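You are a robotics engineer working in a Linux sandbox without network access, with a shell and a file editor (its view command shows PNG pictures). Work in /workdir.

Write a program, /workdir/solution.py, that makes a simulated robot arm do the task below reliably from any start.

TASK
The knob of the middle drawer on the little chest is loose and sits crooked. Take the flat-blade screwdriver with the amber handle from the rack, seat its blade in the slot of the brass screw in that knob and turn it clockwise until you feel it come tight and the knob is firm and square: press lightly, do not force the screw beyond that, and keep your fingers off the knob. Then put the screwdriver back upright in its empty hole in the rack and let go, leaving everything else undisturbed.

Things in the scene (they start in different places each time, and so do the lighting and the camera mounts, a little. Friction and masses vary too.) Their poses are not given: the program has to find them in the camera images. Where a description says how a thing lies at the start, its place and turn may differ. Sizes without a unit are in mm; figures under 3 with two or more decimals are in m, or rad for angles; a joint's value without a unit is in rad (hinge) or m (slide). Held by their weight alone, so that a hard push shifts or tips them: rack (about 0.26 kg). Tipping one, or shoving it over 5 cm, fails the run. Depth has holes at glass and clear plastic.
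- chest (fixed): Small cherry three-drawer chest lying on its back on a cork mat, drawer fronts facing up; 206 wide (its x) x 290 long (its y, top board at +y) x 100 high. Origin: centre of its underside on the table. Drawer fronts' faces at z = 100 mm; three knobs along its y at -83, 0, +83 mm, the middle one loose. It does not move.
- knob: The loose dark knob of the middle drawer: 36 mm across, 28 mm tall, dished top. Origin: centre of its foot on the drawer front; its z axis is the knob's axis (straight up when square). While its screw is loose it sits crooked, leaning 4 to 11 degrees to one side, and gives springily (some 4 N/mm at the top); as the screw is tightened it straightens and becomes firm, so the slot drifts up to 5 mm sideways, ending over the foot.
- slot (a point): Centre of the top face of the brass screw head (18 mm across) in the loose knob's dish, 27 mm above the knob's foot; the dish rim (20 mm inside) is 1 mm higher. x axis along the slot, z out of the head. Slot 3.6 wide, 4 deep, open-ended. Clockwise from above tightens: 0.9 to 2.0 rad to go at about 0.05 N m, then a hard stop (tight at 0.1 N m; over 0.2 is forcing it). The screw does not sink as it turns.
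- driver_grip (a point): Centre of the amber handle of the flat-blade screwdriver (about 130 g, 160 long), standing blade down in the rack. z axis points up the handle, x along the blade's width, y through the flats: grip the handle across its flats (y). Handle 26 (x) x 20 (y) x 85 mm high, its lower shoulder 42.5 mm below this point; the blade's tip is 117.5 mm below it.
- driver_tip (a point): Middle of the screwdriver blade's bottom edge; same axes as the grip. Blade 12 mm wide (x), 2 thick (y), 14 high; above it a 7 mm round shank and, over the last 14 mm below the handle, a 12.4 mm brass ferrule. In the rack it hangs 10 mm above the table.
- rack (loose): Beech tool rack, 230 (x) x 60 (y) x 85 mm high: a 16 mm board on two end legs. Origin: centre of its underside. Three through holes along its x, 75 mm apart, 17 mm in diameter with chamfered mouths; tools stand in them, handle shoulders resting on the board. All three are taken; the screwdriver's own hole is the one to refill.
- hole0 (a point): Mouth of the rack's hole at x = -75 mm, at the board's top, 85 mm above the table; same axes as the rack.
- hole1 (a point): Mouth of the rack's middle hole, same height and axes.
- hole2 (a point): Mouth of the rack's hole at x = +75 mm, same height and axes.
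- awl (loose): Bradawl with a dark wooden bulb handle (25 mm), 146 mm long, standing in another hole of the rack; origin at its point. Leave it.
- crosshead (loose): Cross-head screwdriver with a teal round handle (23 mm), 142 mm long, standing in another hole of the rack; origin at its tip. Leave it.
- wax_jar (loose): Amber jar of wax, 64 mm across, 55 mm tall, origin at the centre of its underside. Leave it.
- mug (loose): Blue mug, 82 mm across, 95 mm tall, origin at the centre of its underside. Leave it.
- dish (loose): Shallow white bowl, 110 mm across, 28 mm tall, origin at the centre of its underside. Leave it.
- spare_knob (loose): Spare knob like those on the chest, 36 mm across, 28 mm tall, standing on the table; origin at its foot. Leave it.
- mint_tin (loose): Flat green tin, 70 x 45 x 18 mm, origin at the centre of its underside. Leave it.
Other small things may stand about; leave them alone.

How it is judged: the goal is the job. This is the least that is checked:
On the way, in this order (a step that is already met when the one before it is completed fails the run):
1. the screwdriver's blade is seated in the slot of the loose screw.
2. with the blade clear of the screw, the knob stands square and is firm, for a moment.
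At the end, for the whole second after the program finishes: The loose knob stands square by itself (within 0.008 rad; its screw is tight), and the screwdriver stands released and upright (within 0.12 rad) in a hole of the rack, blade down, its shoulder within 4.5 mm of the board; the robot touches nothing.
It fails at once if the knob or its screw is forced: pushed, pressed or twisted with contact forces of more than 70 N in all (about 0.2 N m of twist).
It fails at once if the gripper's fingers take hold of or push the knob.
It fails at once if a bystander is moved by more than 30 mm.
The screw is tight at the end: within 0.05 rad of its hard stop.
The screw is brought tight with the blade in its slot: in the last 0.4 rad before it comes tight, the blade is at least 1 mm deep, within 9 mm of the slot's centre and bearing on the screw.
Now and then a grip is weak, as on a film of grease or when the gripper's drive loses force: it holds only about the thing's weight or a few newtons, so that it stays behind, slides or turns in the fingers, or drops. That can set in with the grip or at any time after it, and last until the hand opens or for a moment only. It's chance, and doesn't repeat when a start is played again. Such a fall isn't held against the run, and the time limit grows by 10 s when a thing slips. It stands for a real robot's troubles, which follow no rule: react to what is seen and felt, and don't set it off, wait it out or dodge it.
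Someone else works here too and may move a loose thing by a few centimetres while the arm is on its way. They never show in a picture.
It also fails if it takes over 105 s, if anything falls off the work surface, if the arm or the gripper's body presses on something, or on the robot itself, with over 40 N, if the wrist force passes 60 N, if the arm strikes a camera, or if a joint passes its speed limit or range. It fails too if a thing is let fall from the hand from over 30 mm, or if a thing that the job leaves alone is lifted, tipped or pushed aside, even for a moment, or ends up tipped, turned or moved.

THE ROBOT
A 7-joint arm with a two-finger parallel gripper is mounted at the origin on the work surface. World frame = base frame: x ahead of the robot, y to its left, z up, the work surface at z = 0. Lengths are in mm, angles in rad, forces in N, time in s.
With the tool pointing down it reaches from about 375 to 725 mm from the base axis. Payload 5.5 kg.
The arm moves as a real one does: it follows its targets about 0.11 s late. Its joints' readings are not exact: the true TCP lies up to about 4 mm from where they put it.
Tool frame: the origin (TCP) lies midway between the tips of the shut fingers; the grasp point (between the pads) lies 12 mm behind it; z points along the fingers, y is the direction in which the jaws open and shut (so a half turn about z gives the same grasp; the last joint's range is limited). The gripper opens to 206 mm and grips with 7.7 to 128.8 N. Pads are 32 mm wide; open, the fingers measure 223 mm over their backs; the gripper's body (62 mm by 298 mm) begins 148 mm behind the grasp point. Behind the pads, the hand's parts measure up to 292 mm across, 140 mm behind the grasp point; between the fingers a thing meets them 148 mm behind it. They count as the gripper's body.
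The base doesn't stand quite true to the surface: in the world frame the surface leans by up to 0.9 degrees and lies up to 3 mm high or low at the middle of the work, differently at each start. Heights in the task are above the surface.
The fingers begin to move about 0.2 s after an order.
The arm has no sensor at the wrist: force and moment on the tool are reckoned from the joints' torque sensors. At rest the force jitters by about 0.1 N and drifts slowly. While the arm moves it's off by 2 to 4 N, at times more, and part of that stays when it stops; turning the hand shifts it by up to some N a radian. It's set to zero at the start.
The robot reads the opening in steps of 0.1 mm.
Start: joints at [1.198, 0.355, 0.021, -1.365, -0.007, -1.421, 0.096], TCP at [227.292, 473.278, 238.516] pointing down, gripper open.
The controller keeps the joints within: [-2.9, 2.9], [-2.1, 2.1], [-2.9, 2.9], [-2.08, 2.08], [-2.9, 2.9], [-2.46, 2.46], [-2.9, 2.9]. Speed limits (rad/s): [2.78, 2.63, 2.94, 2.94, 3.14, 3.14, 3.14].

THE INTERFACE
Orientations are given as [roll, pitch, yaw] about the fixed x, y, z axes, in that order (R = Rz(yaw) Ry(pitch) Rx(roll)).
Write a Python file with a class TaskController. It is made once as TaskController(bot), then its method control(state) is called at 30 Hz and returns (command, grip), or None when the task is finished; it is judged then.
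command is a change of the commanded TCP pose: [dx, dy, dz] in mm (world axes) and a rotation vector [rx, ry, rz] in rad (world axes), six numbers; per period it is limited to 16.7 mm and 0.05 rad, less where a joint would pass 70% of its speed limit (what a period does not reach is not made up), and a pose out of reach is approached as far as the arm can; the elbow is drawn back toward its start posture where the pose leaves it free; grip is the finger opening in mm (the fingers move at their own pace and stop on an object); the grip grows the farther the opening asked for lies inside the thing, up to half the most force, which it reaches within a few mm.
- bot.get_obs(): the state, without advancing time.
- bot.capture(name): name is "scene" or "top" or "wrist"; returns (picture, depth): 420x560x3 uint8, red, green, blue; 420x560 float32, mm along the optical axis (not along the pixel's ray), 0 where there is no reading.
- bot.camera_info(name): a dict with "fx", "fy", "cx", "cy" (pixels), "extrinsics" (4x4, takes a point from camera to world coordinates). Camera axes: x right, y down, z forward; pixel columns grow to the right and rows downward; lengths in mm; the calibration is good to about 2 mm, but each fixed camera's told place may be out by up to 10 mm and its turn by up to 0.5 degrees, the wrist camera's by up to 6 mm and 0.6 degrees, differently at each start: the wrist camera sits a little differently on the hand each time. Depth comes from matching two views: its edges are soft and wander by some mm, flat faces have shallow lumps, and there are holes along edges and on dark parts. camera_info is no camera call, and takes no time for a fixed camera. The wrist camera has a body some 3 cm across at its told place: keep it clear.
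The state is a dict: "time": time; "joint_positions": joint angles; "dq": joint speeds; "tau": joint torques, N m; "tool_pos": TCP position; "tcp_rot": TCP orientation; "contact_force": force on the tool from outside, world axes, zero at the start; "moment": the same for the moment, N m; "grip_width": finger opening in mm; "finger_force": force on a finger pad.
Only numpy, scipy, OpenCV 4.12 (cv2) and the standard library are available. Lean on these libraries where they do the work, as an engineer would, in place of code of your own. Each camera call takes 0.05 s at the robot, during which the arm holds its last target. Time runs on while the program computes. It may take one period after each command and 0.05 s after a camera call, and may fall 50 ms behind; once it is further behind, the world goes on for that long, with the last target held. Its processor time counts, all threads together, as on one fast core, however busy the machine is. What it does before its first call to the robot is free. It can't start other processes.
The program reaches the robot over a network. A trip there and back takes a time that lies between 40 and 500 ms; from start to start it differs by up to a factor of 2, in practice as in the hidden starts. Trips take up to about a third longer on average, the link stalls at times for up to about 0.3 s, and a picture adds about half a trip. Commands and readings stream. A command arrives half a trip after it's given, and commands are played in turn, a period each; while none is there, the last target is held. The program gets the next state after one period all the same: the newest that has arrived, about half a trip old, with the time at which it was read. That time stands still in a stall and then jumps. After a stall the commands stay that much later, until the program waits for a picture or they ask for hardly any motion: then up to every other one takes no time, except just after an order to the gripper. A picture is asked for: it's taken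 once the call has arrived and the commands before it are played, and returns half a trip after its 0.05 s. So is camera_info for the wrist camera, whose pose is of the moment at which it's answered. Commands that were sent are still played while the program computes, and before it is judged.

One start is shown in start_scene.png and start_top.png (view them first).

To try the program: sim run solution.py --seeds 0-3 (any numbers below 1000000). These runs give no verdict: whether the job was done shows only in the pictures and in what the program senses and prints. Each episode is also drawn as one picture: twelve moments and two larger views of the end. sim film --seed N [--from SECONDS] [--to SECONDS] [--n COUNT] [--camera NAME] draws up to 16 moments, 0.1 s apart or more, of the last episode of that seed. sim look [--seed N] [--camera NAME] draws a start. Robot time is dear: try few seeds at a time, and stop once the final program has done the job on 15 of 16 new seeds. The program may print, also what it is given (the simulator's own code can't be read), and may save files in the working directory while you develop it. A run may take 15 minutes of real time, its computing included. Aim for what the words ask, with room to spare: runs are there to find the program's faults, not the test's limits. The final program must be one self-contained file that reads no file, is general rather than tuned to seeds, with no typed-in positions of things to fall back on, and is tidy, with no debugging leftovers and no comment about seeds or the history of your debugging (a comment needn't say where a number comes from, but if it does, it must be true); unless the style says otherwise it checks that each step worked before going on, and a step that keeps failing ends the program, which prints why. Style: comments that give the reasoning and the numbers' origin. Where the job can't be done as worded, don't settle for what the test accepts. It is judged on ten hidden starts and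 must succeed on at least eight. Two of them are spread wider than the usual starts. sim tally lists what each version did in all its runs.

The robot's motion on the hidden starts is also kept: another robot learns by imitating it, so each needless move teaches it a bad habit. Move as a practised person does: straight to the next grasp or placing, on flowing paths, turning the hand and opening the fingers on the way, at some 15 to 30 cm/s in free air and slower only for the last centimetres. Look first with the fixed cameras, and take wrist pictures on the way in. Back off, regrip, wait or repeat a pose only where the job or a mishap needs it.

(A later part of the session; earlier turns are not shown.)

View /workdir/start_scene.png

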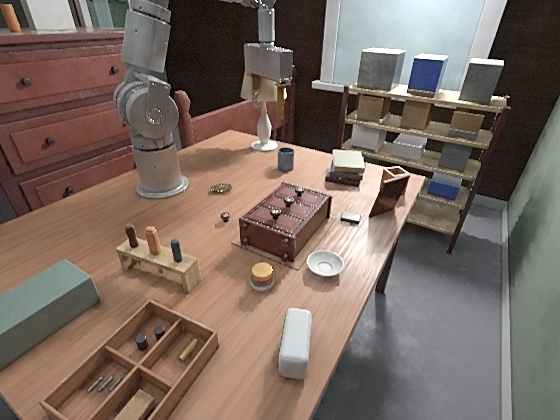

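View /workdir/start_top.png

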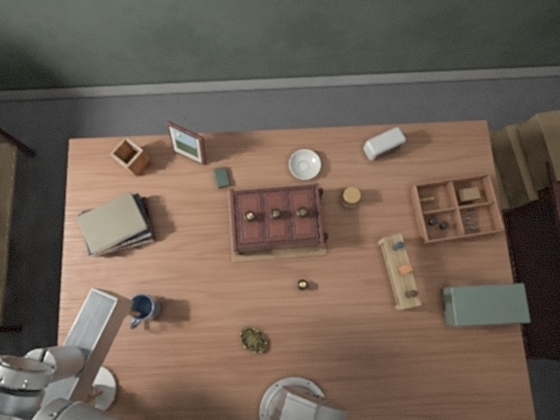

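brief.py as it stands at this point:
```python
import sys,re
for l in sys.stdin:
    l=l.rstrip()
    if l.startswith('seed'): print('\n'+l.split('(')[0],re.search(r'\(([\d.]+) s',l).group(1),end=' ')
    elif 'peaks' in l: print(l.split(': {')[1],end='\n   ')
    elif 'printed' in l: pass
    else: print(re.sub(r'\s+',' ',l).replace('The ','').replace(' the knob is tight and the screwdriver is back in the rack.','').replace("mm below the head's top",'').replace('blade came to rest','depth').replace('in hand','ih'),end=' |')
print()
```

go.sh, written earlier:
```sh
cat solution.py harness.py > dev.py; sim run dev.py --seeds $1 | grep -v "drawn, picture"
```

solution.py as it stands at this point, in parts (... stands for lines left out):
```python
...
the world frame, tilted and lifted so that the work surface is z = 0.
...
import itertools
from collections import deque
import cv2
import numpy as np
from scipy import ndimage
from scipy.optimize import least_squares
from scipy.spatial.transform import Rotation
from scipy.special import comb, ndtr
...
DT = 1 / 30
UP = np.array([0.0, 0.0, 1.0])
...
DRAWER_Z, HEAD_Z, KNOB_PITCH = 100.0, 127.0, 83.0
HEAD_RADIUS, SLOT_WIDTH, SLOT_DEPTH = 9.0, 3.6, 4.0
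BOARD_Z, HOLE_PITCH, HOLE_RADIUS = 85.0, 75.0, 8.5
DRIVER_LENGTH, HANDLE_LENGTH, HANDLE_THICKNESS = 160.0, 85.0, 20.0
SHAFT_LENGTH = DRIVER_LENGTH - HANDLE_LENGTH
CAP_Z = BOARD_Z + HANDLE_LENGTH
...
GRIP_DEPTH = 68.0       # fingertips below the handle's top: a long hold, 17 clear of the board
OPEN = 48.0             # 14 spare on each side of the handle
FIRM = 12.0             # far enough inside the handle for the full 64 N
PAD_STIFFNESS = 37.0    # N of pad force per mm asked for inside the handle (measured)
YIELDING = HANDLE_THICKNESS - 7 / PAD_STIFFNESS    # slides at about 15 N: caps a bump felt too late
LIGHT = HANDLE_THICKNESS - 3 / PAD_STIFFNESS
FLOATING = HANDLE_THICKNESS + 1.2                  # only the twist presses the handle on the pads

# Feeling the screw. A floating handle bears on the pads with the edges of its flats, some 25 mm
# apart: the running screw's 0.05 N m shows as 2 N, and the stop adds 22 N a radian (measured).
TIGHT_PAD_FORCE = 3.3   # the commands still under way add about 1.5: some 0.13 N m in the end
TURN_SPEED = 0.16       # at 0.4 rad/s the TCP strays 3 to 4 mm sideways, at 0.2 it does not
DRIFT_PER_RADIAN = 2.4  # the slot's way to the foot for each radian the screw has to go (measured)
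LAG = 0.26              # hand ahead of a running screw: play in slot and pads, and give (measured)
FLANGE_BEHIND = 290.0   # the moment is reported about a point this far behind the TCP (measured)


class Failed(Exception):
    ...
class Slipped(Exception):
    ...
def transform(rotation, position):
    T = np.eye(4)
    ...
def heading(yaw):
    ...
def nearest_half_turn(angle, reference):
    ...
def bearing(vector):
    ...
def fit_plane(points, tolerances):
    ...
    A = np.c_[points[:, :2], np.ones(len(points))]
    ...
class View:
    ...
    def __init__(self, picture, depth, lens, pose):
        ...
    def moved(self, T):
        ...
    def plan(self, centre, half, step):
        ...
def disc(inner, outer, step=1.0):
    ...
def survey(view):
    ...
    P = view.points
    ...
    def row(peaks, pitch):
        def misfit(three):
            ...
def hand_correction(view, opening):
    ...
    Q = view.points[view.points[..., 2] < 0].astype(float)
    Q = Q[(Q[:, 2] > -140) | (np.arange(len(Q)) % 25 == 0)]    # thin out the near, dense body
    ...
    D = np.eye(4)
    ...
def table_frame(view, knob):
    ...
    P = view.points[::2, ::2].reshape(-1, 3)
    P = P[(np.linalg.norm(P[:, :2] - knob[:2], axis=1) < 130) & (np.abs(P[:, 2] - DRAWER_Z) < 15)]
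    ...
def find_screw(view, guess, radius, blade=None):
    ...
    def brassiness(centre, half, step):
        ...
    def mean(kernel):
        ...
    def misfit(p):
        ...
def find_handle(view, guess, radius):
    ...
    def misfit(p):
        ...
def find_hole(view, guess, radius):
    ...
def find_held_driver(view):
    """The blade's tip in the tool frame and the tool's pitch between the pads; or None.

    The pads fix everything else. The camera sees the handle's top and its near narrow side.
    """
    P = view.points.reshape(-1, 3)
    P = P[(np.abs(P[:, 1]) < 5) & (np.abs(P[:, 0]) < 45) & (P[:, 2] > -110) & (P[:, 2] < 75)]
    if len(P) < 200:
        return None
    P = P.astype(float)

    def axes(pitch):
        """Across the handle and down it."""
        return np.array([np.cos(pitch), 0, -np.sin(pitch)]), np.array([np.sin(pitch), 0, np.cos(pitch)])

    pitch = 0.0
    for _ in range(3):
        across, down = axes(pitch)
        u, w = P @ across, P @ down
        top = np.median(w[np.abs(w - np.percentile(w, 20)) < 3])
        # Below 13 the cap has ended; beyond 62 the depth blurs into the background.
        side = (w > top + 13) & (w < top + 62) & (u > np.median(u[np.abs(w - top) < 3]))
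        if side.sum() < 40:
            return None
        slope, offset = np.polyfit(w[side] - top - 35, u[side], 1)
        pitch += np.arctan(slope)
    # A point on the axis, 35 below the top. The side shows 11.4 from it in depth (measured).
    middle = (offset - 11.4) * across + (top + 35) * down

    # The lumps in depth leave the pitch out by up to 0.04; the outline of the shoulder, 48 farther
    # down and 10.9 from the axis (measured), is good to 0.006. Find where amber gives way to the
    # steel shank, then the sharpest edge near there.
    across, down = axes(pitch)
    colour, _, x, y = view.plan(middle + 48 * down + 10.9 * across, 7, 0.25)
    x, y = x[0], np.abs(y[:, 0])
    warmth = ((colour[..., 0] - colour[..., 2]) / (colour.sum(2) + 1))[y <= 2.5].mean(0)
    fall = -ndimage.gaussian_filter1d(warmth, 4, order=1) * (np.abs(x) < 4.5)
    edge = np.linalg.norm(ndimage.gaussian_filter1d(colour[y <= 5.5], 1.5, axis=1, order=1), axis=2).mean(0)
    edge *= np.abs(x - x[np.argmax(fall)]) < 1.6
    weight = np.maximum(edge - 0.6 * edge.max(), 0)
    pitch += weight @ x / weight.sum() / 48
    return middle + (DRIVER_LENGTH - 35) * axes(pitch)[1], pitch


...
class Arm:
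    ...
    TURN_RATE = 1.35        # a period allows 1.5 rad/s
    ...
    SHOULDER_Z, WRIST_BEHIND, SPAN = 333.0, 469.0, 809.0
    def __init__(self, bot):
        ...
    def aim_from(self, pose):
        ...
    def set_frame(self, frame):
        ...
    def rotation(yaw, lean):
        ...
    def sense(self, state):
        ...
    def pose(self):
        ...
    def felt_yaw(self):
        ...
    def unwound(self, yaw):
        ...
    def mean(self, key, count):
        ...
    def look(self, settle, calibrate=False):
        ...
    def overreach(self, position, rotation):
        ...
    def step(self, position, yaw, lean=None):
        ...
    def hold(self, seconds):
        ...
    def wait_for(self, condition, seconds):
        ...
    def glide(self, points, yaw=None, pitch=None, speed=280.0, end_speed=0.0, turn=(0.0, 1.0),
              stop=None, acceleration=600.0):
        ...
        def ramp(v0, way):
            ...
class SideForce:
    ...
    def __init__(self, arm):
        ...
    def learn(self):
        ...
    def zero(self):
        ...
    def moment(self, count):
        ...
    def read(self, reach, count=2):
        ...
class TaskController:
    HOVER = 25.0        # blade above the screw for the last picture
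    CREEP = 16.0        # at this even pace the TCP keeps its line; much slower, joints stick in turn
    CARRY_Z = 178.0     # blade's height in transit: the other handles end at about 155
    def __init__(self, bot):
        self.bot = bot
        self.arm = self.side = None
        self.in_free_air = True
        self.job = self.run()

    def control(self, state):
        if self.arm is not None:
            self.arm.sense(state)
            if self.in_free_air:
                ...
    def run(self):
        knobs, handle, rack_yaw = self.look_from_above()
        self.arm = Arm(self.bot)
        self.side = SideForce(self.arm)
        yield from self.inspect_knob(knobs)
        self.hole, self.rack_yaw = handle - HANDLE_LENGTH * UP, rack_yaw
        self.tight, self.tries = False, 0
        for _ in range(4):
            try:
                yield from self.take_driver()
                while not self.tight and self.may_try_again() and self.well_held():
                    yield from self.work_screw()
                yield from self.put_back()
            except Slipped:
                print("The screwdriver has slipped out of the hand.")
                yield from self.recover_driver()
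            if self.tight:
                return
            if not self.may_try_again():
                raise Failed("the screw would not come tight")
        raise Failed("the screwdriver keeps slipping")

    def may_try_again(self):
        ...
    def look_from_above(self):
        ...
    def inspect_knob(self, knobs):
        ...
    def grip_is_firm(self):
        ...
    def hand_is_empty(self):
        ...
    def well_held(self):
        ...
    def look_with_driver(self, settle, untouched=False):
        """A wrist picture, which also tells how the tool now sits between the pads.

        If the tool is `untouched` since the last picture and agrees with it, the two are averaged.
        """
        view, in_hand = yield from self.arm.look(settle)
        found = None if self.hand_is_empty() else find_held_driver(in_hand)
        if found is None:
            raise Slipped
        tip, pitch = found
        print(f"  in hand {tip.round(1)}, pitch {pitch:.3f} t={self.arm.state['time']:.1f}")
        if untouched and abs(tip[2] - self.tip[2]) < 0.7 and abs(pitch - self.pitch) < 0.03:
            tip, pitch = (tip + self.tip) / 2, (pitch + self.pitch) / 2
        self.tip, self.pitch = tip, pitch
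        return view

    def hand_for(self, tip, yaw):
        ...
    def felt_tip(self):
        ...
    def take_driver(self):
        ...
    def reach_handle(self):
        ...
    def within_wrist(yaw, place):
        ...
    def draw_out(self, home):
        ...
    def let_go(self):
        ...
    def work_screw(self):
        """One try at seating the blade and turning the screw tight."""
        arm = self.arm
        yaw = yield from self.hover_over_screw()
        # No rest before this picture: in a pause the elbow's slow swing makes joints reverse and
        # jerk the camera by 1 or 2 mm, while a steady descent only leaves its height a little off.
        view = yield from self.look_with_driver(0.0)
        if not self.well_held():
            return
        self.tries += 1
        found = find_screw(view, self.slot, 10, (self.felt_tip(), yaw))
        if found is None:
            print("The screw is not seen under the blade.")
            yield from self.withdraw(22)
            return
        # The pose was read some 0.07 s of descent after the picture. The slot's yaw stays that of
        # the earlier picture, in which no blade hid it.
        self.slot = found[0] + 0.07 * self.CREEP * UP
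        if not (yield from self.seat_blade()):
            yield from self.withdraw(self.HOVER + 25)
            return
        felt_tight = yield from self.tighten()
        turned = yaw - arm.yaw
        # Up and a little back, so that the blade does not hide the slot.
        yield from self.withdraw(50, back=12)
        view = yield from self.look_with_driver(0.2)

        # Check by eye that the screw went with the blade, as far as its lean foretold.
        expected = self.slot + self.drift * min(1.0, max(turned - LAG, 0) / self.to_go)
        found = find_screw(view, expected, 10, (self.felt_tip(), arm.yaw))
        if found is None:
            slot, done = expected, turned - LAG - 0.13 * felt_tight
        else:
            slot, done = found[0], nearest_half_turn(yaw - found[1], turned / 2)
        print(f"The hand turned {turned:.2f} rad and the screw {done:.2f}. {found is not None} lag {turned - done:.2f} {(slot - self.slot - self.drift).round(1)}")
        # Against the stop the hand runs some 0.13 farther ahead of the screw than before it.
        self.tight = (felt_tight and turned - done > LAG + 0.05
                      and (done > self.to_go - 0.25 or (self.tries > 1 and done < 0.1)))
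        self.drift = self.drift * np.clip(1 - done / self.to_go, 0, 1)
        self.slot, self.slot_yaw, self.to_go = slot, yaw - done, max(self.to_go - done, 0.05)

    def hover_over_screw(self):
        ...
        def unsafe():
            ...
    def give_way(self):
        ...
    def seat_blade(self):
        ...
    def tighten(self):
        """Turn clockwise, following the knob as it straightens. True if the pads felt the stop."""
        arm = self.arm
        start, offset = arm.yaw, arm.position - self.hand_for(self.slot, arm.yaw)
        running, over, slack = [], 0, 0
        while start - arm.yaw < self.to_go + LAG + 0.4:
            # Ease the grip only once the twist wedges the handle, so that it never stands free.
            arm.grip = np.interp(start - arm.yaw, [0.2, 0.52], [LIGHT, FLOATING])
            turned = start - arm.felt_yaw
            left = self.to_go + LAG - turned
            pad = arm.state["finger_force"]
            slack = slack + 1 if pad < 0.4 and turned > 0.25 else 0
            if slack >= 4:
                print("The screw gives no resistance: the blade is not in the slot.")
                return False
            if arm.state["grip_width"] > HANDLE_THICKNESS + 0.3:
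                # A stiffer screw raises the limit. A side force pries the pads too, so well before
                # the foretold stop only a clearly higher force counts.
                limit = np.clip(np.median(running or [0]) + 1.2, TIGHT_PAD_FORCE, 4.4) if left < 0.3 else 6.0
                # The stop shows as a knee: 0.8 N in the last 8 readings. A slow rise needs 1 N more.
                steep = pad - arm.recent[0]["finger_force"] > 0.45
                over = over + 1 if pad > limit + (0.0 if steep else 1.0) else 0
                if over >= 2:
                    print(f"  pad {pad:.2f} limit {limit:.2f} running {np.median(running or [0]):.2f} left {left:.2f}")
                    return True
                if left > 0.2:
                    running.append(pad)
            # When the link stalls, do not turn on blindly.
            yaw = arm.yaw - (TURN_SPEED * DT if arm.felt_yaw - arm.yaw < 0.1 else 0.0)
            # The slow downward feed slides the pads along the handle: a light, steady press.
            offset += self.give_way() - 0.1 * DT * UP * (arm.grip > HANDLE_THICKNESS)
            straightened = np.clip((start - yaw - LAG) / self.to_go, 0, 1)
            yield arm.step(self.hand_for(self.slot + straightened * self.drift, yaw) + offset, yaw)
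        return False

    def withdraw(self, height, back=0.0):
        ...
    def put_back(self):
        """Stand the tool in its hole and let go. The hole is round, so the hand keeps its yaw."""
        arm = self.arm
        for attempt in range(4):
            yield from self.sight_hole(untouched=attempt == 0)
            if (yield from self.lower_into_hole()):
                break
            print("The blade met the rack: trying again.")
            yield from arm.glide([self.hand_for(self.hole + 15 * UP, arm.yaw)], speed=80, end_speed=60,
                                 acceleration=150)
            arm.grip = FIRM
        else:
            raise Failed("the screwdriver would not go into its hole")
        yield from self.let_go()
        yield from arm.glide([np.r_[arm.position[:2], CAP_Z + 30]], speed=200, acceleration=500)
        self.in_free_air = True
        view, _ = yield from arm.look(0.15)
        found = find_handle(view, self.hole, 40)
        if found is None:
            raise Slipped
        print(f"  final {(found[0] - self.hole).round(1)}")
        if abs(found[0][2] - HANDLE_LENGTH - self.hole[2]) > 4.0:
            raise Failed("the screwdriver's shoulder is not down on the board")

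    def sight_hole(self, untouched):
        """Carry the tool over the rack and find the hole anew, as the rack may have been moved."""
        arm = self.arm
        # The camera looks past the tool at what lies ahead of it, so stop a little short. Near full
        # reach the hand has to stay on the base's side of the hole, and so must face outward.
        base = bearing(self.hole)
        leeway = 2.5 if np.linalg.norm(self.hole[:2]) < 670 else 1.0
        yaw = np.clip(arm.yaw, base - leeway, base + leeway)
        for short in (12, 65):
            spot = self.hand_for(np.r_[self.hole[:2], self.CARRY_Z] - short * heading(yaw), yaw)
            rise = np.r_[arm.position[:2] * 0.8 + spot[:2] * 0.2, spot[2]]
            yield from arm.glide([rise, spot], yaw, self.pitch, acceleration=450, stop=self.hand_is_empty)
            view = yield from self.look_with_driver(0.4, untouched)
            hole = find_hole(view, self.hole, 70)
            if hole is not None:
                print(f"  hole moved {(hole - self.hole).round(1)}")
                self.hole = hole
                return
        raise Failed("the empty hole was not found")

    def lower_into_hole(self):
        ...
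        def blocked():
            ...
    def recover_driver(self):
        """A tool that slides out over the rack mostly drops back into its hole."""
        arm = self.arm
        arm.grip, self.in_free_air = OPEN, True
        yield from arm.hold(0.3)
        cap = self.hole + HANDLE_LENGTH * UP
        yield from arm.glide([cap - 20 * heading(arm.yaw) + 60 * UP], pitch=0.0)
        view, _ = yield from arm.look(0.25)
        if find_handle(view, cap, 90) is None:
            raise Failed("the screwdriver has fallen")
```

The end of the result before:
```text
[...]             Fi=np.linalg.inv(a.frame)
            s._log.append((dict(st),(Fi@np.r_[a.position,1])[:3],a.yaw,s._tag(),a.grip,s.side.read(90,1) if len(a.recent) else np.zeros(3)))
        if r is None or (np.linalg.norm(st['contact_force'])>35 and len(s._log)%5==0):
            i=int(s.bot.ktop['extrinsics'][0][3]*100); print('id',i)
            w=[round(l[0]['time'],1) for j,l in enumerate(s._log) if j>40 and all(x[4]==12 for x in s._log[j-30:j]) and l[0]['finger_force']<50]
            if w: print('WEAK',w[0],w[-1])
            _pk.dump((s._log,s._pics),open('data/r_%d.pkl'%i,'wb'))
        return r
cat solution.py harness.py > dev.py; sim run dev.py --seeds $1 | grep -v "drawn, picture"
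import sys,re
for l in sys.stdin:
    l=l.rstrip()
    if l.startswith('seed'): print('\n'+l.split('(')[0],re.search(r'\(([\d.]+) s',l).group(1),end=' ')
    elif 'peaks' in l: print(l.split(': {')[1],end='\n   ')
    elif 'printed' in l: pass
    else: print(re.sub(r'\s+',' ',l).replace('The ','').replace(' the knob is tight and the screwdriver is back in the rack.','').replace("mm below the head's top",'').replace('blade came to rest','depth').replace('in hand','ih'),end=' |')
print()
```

```bash
cd /workdir && cp solution.py pre_tidy.py && python3 - <<'E'
s=open('solution.py').read()
def r(a,b):
    global s
    assert s.count(a)==1,(s.count(a),a)
    s=s.replace(a,b)
r("""down and 10.9 from the axis (measured), is good to 0.006. Find""","""down and 11.1 from the axis (measured), is good to 0.01. Find""")
r("10.9 * across","11.1 * across")
r("""            if arm.state["grip_width"] > HANDLE_THICKNESS + 0.3:
                # A stiffer screw raises the limit. A side force pries the pads too, so well before
                # the foretold stop only a clearly higher force counts.
                limit = np.clip(np.median(running or [0]) + 1.2, TIGHT_PAD_FORCE, 4.4) if left < 0.3 else 6.0
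""","""            gap = arm.state["grip_width"] - HANDLE_THICKNESS
            if gap > 0.3:
                # A stiffer screw raises the limit. A side force pries the pads too, most of all in a
                # narrow gap, so well before the foretold stop only a clearly higher force counts.
                if left < 0.3:
                    limit = np.clip(np.median(running or [0]) + 1.2, TIGHT_PAD_FORCE, 4.4)
                else:
                    limit = 6.0 if gap > 1.0 else 10.0
""")
open('solution.py','w').write(s)
E
sh go.sh 30-33 | python3 brief.py
```

```text

seed 30: ran  34.51 'wrist_N': 13.82, 'joint_speed': 0.39}
    knob leans by 2.5 mm: about 1.03 rad to go. | ih [-0.9 0. 91.6], pitch -0.012 t=12.2 | depth 3.2 . | pad 3.43 limit 3.30 running 1.55 left -0.19 | ih [ 2.3 0. 91.1], pitch 0.013 t=25.8 | hand turned 1.55 rad and the screw 1.17. True lag 0.38 [1.2 1.2 0.2] | ih [ 1.4 0. 91.1], pitch 0.004 t=28.3 | hole moved [-1.3 2.8 0. ] | final [-0.2 0.5 85.4] | Done: | id 28848 |
seed 31: ran  36.57 'wrist_N': 8.79, 'joint_speed': 0.56}
    knob leans by 2.8 mm: about 1.17 rad to go. | grip is poor: taking hold again. | ih [-1.7 0. 94.9], pitch -0.000 t=14.1 | depth 4.4 . | pad 3.55 limit 3.30 running 1.40 left -0.14 | ih [-2.8 0. 94.8], pitch -0.007 t=28.0 | hand turned 1.60 rad and the screw 1.24. True lag 0.36 [-0.6 -1.1 -0.8] | ih [-5.5 0. 94.8], pitch -0.027 t=30.4 | hole moved [-3.8 -1.7 -0.1] | final [ 0.4 -0.2 85.1] | Done: | id 28448 |
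seed 32: ran  35.23 'wrist_N': 18.57, 'joint_speed': 0.29}
    knob leans by 2.8 mm: about 1.17 rad to go. | ih [-1.8 0. 91.6], pitch -0.008 t=12.2 | depth 3.6 . | pad 3.49 limit 3.30 running 1.44 left -0.11 | ih [-2.3 0. 90.9], pitch -0.009 t=25.9 | hand turned 1.58 rad and the screw 1.22. True lag 0.36 [ 0.3 -0.5 -0.1] | ih [-0.2 0. 90.9], pitch 0.005 t=28.6 | hole moved [-0.1 2.7 0.2] | final [-0.3 1. 85.4] | Done: | id 30913 |
seed 33: ran  36.91 'wrist_N': 20.3, 'joint_speed': 0.39}
    knob leans by 3.2 mm: about 1.33 rad to go. | ih [-1.2 0. 91.4], pitch -0.009 t=13.3 | depth 3.3 . | pad 3.46 limit 3.30 running 1.41 left -0.06 | ih [-0.5 0. 91.9], pitch 0.001 t=27.6 | hand turned 1.69 rad and the screw 1.31. True lag 0.37 [-0.4 2.1 -0.4] | ih [ 0. 0. 91.9], pitch 0.004 t=30.8 | hole moved [-1. 3.2 -0.6] | final [ 0.4 1.9 85.4] | Done: | id 34125 |4 run |
```

```bash
cd /workdir && python3 - <<'E'
s=open('solution.py').read()
def r(a,b):
    global s
    assert s.count(a)==1,(s.count(a),a)
    s=s.replace(a,b)
r("""        print(f"  in hand {tip.round(1)}, pitch {pitch:.3f} t={self.arm.state['time']:.1f}")\n""","")
r("""                    print(f"  pad {pad:.2f} limit {limit:.2f} running {np.median(running or [0]):.2f} left {left:.2f}")\n""","")
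r("""                print(f"  hole moved {(hole - self.hole).round(1)}")\n""","")
r("""        print(f"  final {(found[0] - self.hole).round(1)}")
        if abs(found[0][2] - HANDLE_LENGTH - self.hole[2]) > 4.0:
            raise Failed("the screwdriver's shoulder is not down on the board")
""","""        return abs(found[0][2] - HANDLE_LENGTH - self.hole[2]) < 4.0
""")
r('''        """Stand the tool in its hole and let go. The hole is round, so the hand keeps its yaw."""''',
'''        """Stand the tool in its hole and let go. True if its shoulder is then seen on the board."""''')
r("""        # The camera looks past the tool at what lies ahead of it, so stop a little short. Near full
        # reach the hand has to stay on the base's side of the hole, and so must face outward.
""","""        # The camera looks past the tool at what lies ahead of it, so stop a little short. The hole
        # is round and the hand keeps its yaw, except near full reach: there it has to stay on the
        # base's side of the hole, and so must face outward.
""")
r(""" {found is not None} lag {turned - done:.2f} {(slot - self.slot - self.drift).round(1)}")""",'")')
r("""        self.arm = self.side = None
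        self.in_free_air = True
""","""        self.arm = self.side = None
        self.in_free_air = True
        self.hole = self.rack_yaw = None        # mouth of the screwdriver's hole
        self.slot = self.slot_yaw = None
        self.drift = self.to_go = None          # the slot's way to the foot, and the turn that takes
        self.tip = self.pitch = None            # the tool between the pads, in the tool frame
        self.tight, self.tries = False, 0
""")
r("""        self.hole, self.rack_yaw = handle - HANDLE_LENGTH * UP, rack_yaw
        self.tight, self.tries = False, 0
""","")
r("""        knobs, handle, rack_yaw = self.look_from_above()
""","""        knobs, handle, self.rack_yaw = self.look_from_above()
        self.hole = handle - HANDLE_LENGTH * UP
""")
r("""                yield from self.put_back()
            except Slipped:
                print("The screwdriver has slipped out of the hand.")
                yield from self.recover_driver()
            if self.tight:
                return
            if not self.may_try_again():
                raise Failed("the screw would not come tight")
        raise Failed("the screwdriver keeps slipping")
""","""                stowed = yield from self.put_back()
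            except Slipped:
                print("The screwdriver has slipped out of the hand.")
                yield from self.recover_driver()
                stowed = True
            if self.tight and stowed:
                return
            if not self.tight and not self.may_try_again():
                raise Failed("the screw would not come tight")
        raise Failed("the screwdriver keeps slipping, or does not settle in its hole")
""")
r('''        """A tool that slides out over the rack mostly drops back into its hole."""''',
'''        """Look for the lost tool in the rack. Lying anywhere else, it cannot be taken blade down."""''')
r("""            raise Failed("the screwdriver has fallen")""","""            raise Failed("the screwdriver has fallen and is not in the rack")""")
r("""# the commands still under way add about 1.5: some 0.13 N m in the end""","""# commands still under way add about 1.5: by that lever, some 0.12 N m""")
open('solution.py','w').write(s)
E
sed -i 's/Lying anywhere else, it cannot be taken blade down\./There is no grasp here for one that lies flat./' solution.py
awk 'length>105{print FILENAME":"FNR": "length": "$0}' solution.py
python3 - <<'E'
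import ast,re
s=open('/workdir/solution.py').read()
t=ast.parse(s)
names=set()
for n in ast.walk(t):
    if isinstance(n,ast.Name) and isinstance(n.ctx,ast.Store): names.add(n.id)
    if isinstance(n,(ast.FunctionDef,ast.ClassDef)): names.add(n.name)
    if isinstance(n,ast.alias): names.add(n.asname or n.name)
    if isinstance(n,ast.Attribute) and isinstance(n.ctx,ast.Store): names.add(n.attr)
for n in sorted(names):
    if len(re.findall(r'\b'+n+r'\b',s))<2: print('unused',n)
E
grep -n "print(" solution.py
```

```text
solution.py:347: 108:     edge = np.linalg.norm(ndimage.gaussian_filter1d(colour[y <= 5.5], 1.5, axis=1, order=1), axis=2).mean(0)
solution.py:386: 110:         aim = frame @ np.linalg.inv(self.frame) @ transform(self.rotation(self.yaw, self.lean), self.position)
solution.py:402: 112:         return self.frame @ transform(Rotation.from_euler("xyz", self.state["tcp_rot"]), self.state["tool_pos"])
solution.py:438: 107:         return max(np.hypot(*wrist[:2]) - np.sqrt(self.SPAN ** 2 - (wrist[2] - self.SHOULDER_Z) ** 2), 0.0)
solution.py:498: 116:         dt = np.maximum(2 * ds / (v[1:] + v[:-1]), np.linalg.norm(np.diff(angles, axis=0), axis=1) / self.TURN_RATE)
solution.py:539: 107:         return x + 1j * y - self.turning_bias * np.exp(1j * self.arm.state["tcp_rot"][2]) - self.fixed_bias
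solution.py:613: 108:         """The chest lies on the way to the rack: measure the slot, the knob's lean and the table's tilt."""
solution.py:637: 106:         print(f"The knob leans by {np.linalg.norm(self.drift):.1f} mm: about {self.to_go:.2f} rad to go.")
solution.py:810: 111:         if (yield from arm.glide(route, yaw, self.pitch, end_speed=self.CREEP, turn=(0.0, 0.93), stop=unsafe)):
solution.py:814: 107:             yield from arm.glide([above + 8 * UP, above], yaw, self.pitch, speed=150, end_speed=self.CREEP,
solution.py:834: 117:         yield from arm.glide([top + 17 * UP, top + 8 * UP], pitch=self.pitch, speed=self.CREEP, end_speed=self.CREEP)
solution.py:849: 113:             speed = 0.0 if bearing_for or sunk > 2 * SLOT_DEPTH else self.CREEP if sunk < SLOT_DEPTH - 1 else 4.0
solution.py:947: 106:             yield from arm.glide([rise, spot], yaw, self.pitch, acceleration=450, stop=self.hand_is_empty)
unused TaskController
573:            print("Done: the knob is tight and the screwdriver is back in the rack.")
575:            print(f"Stopped: {why}.")
591:                print("The screwdriver has slipped out of the hand.")
637:        print(f"The knob leans by {np.linalg.norm(self.drift):.1f} mm: about {self.to_go:.2f} rad to go.")
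682:            print("The grip is poor: taking hold again.")
758:            print("The screw is not seen under the blade.")
780:        print(f"The hand turned {turned:.2f} rad and the screw {done:.2f}.")
811:            print("The grip has weakened on the way.")
853:        print(f"The blade came to rest {depth:.1f} mm below the head's top.")
874:                print("The screw gives no resistance: the blade is not in the slot.")
920:            print("The blade met the rack: trying again.")
```

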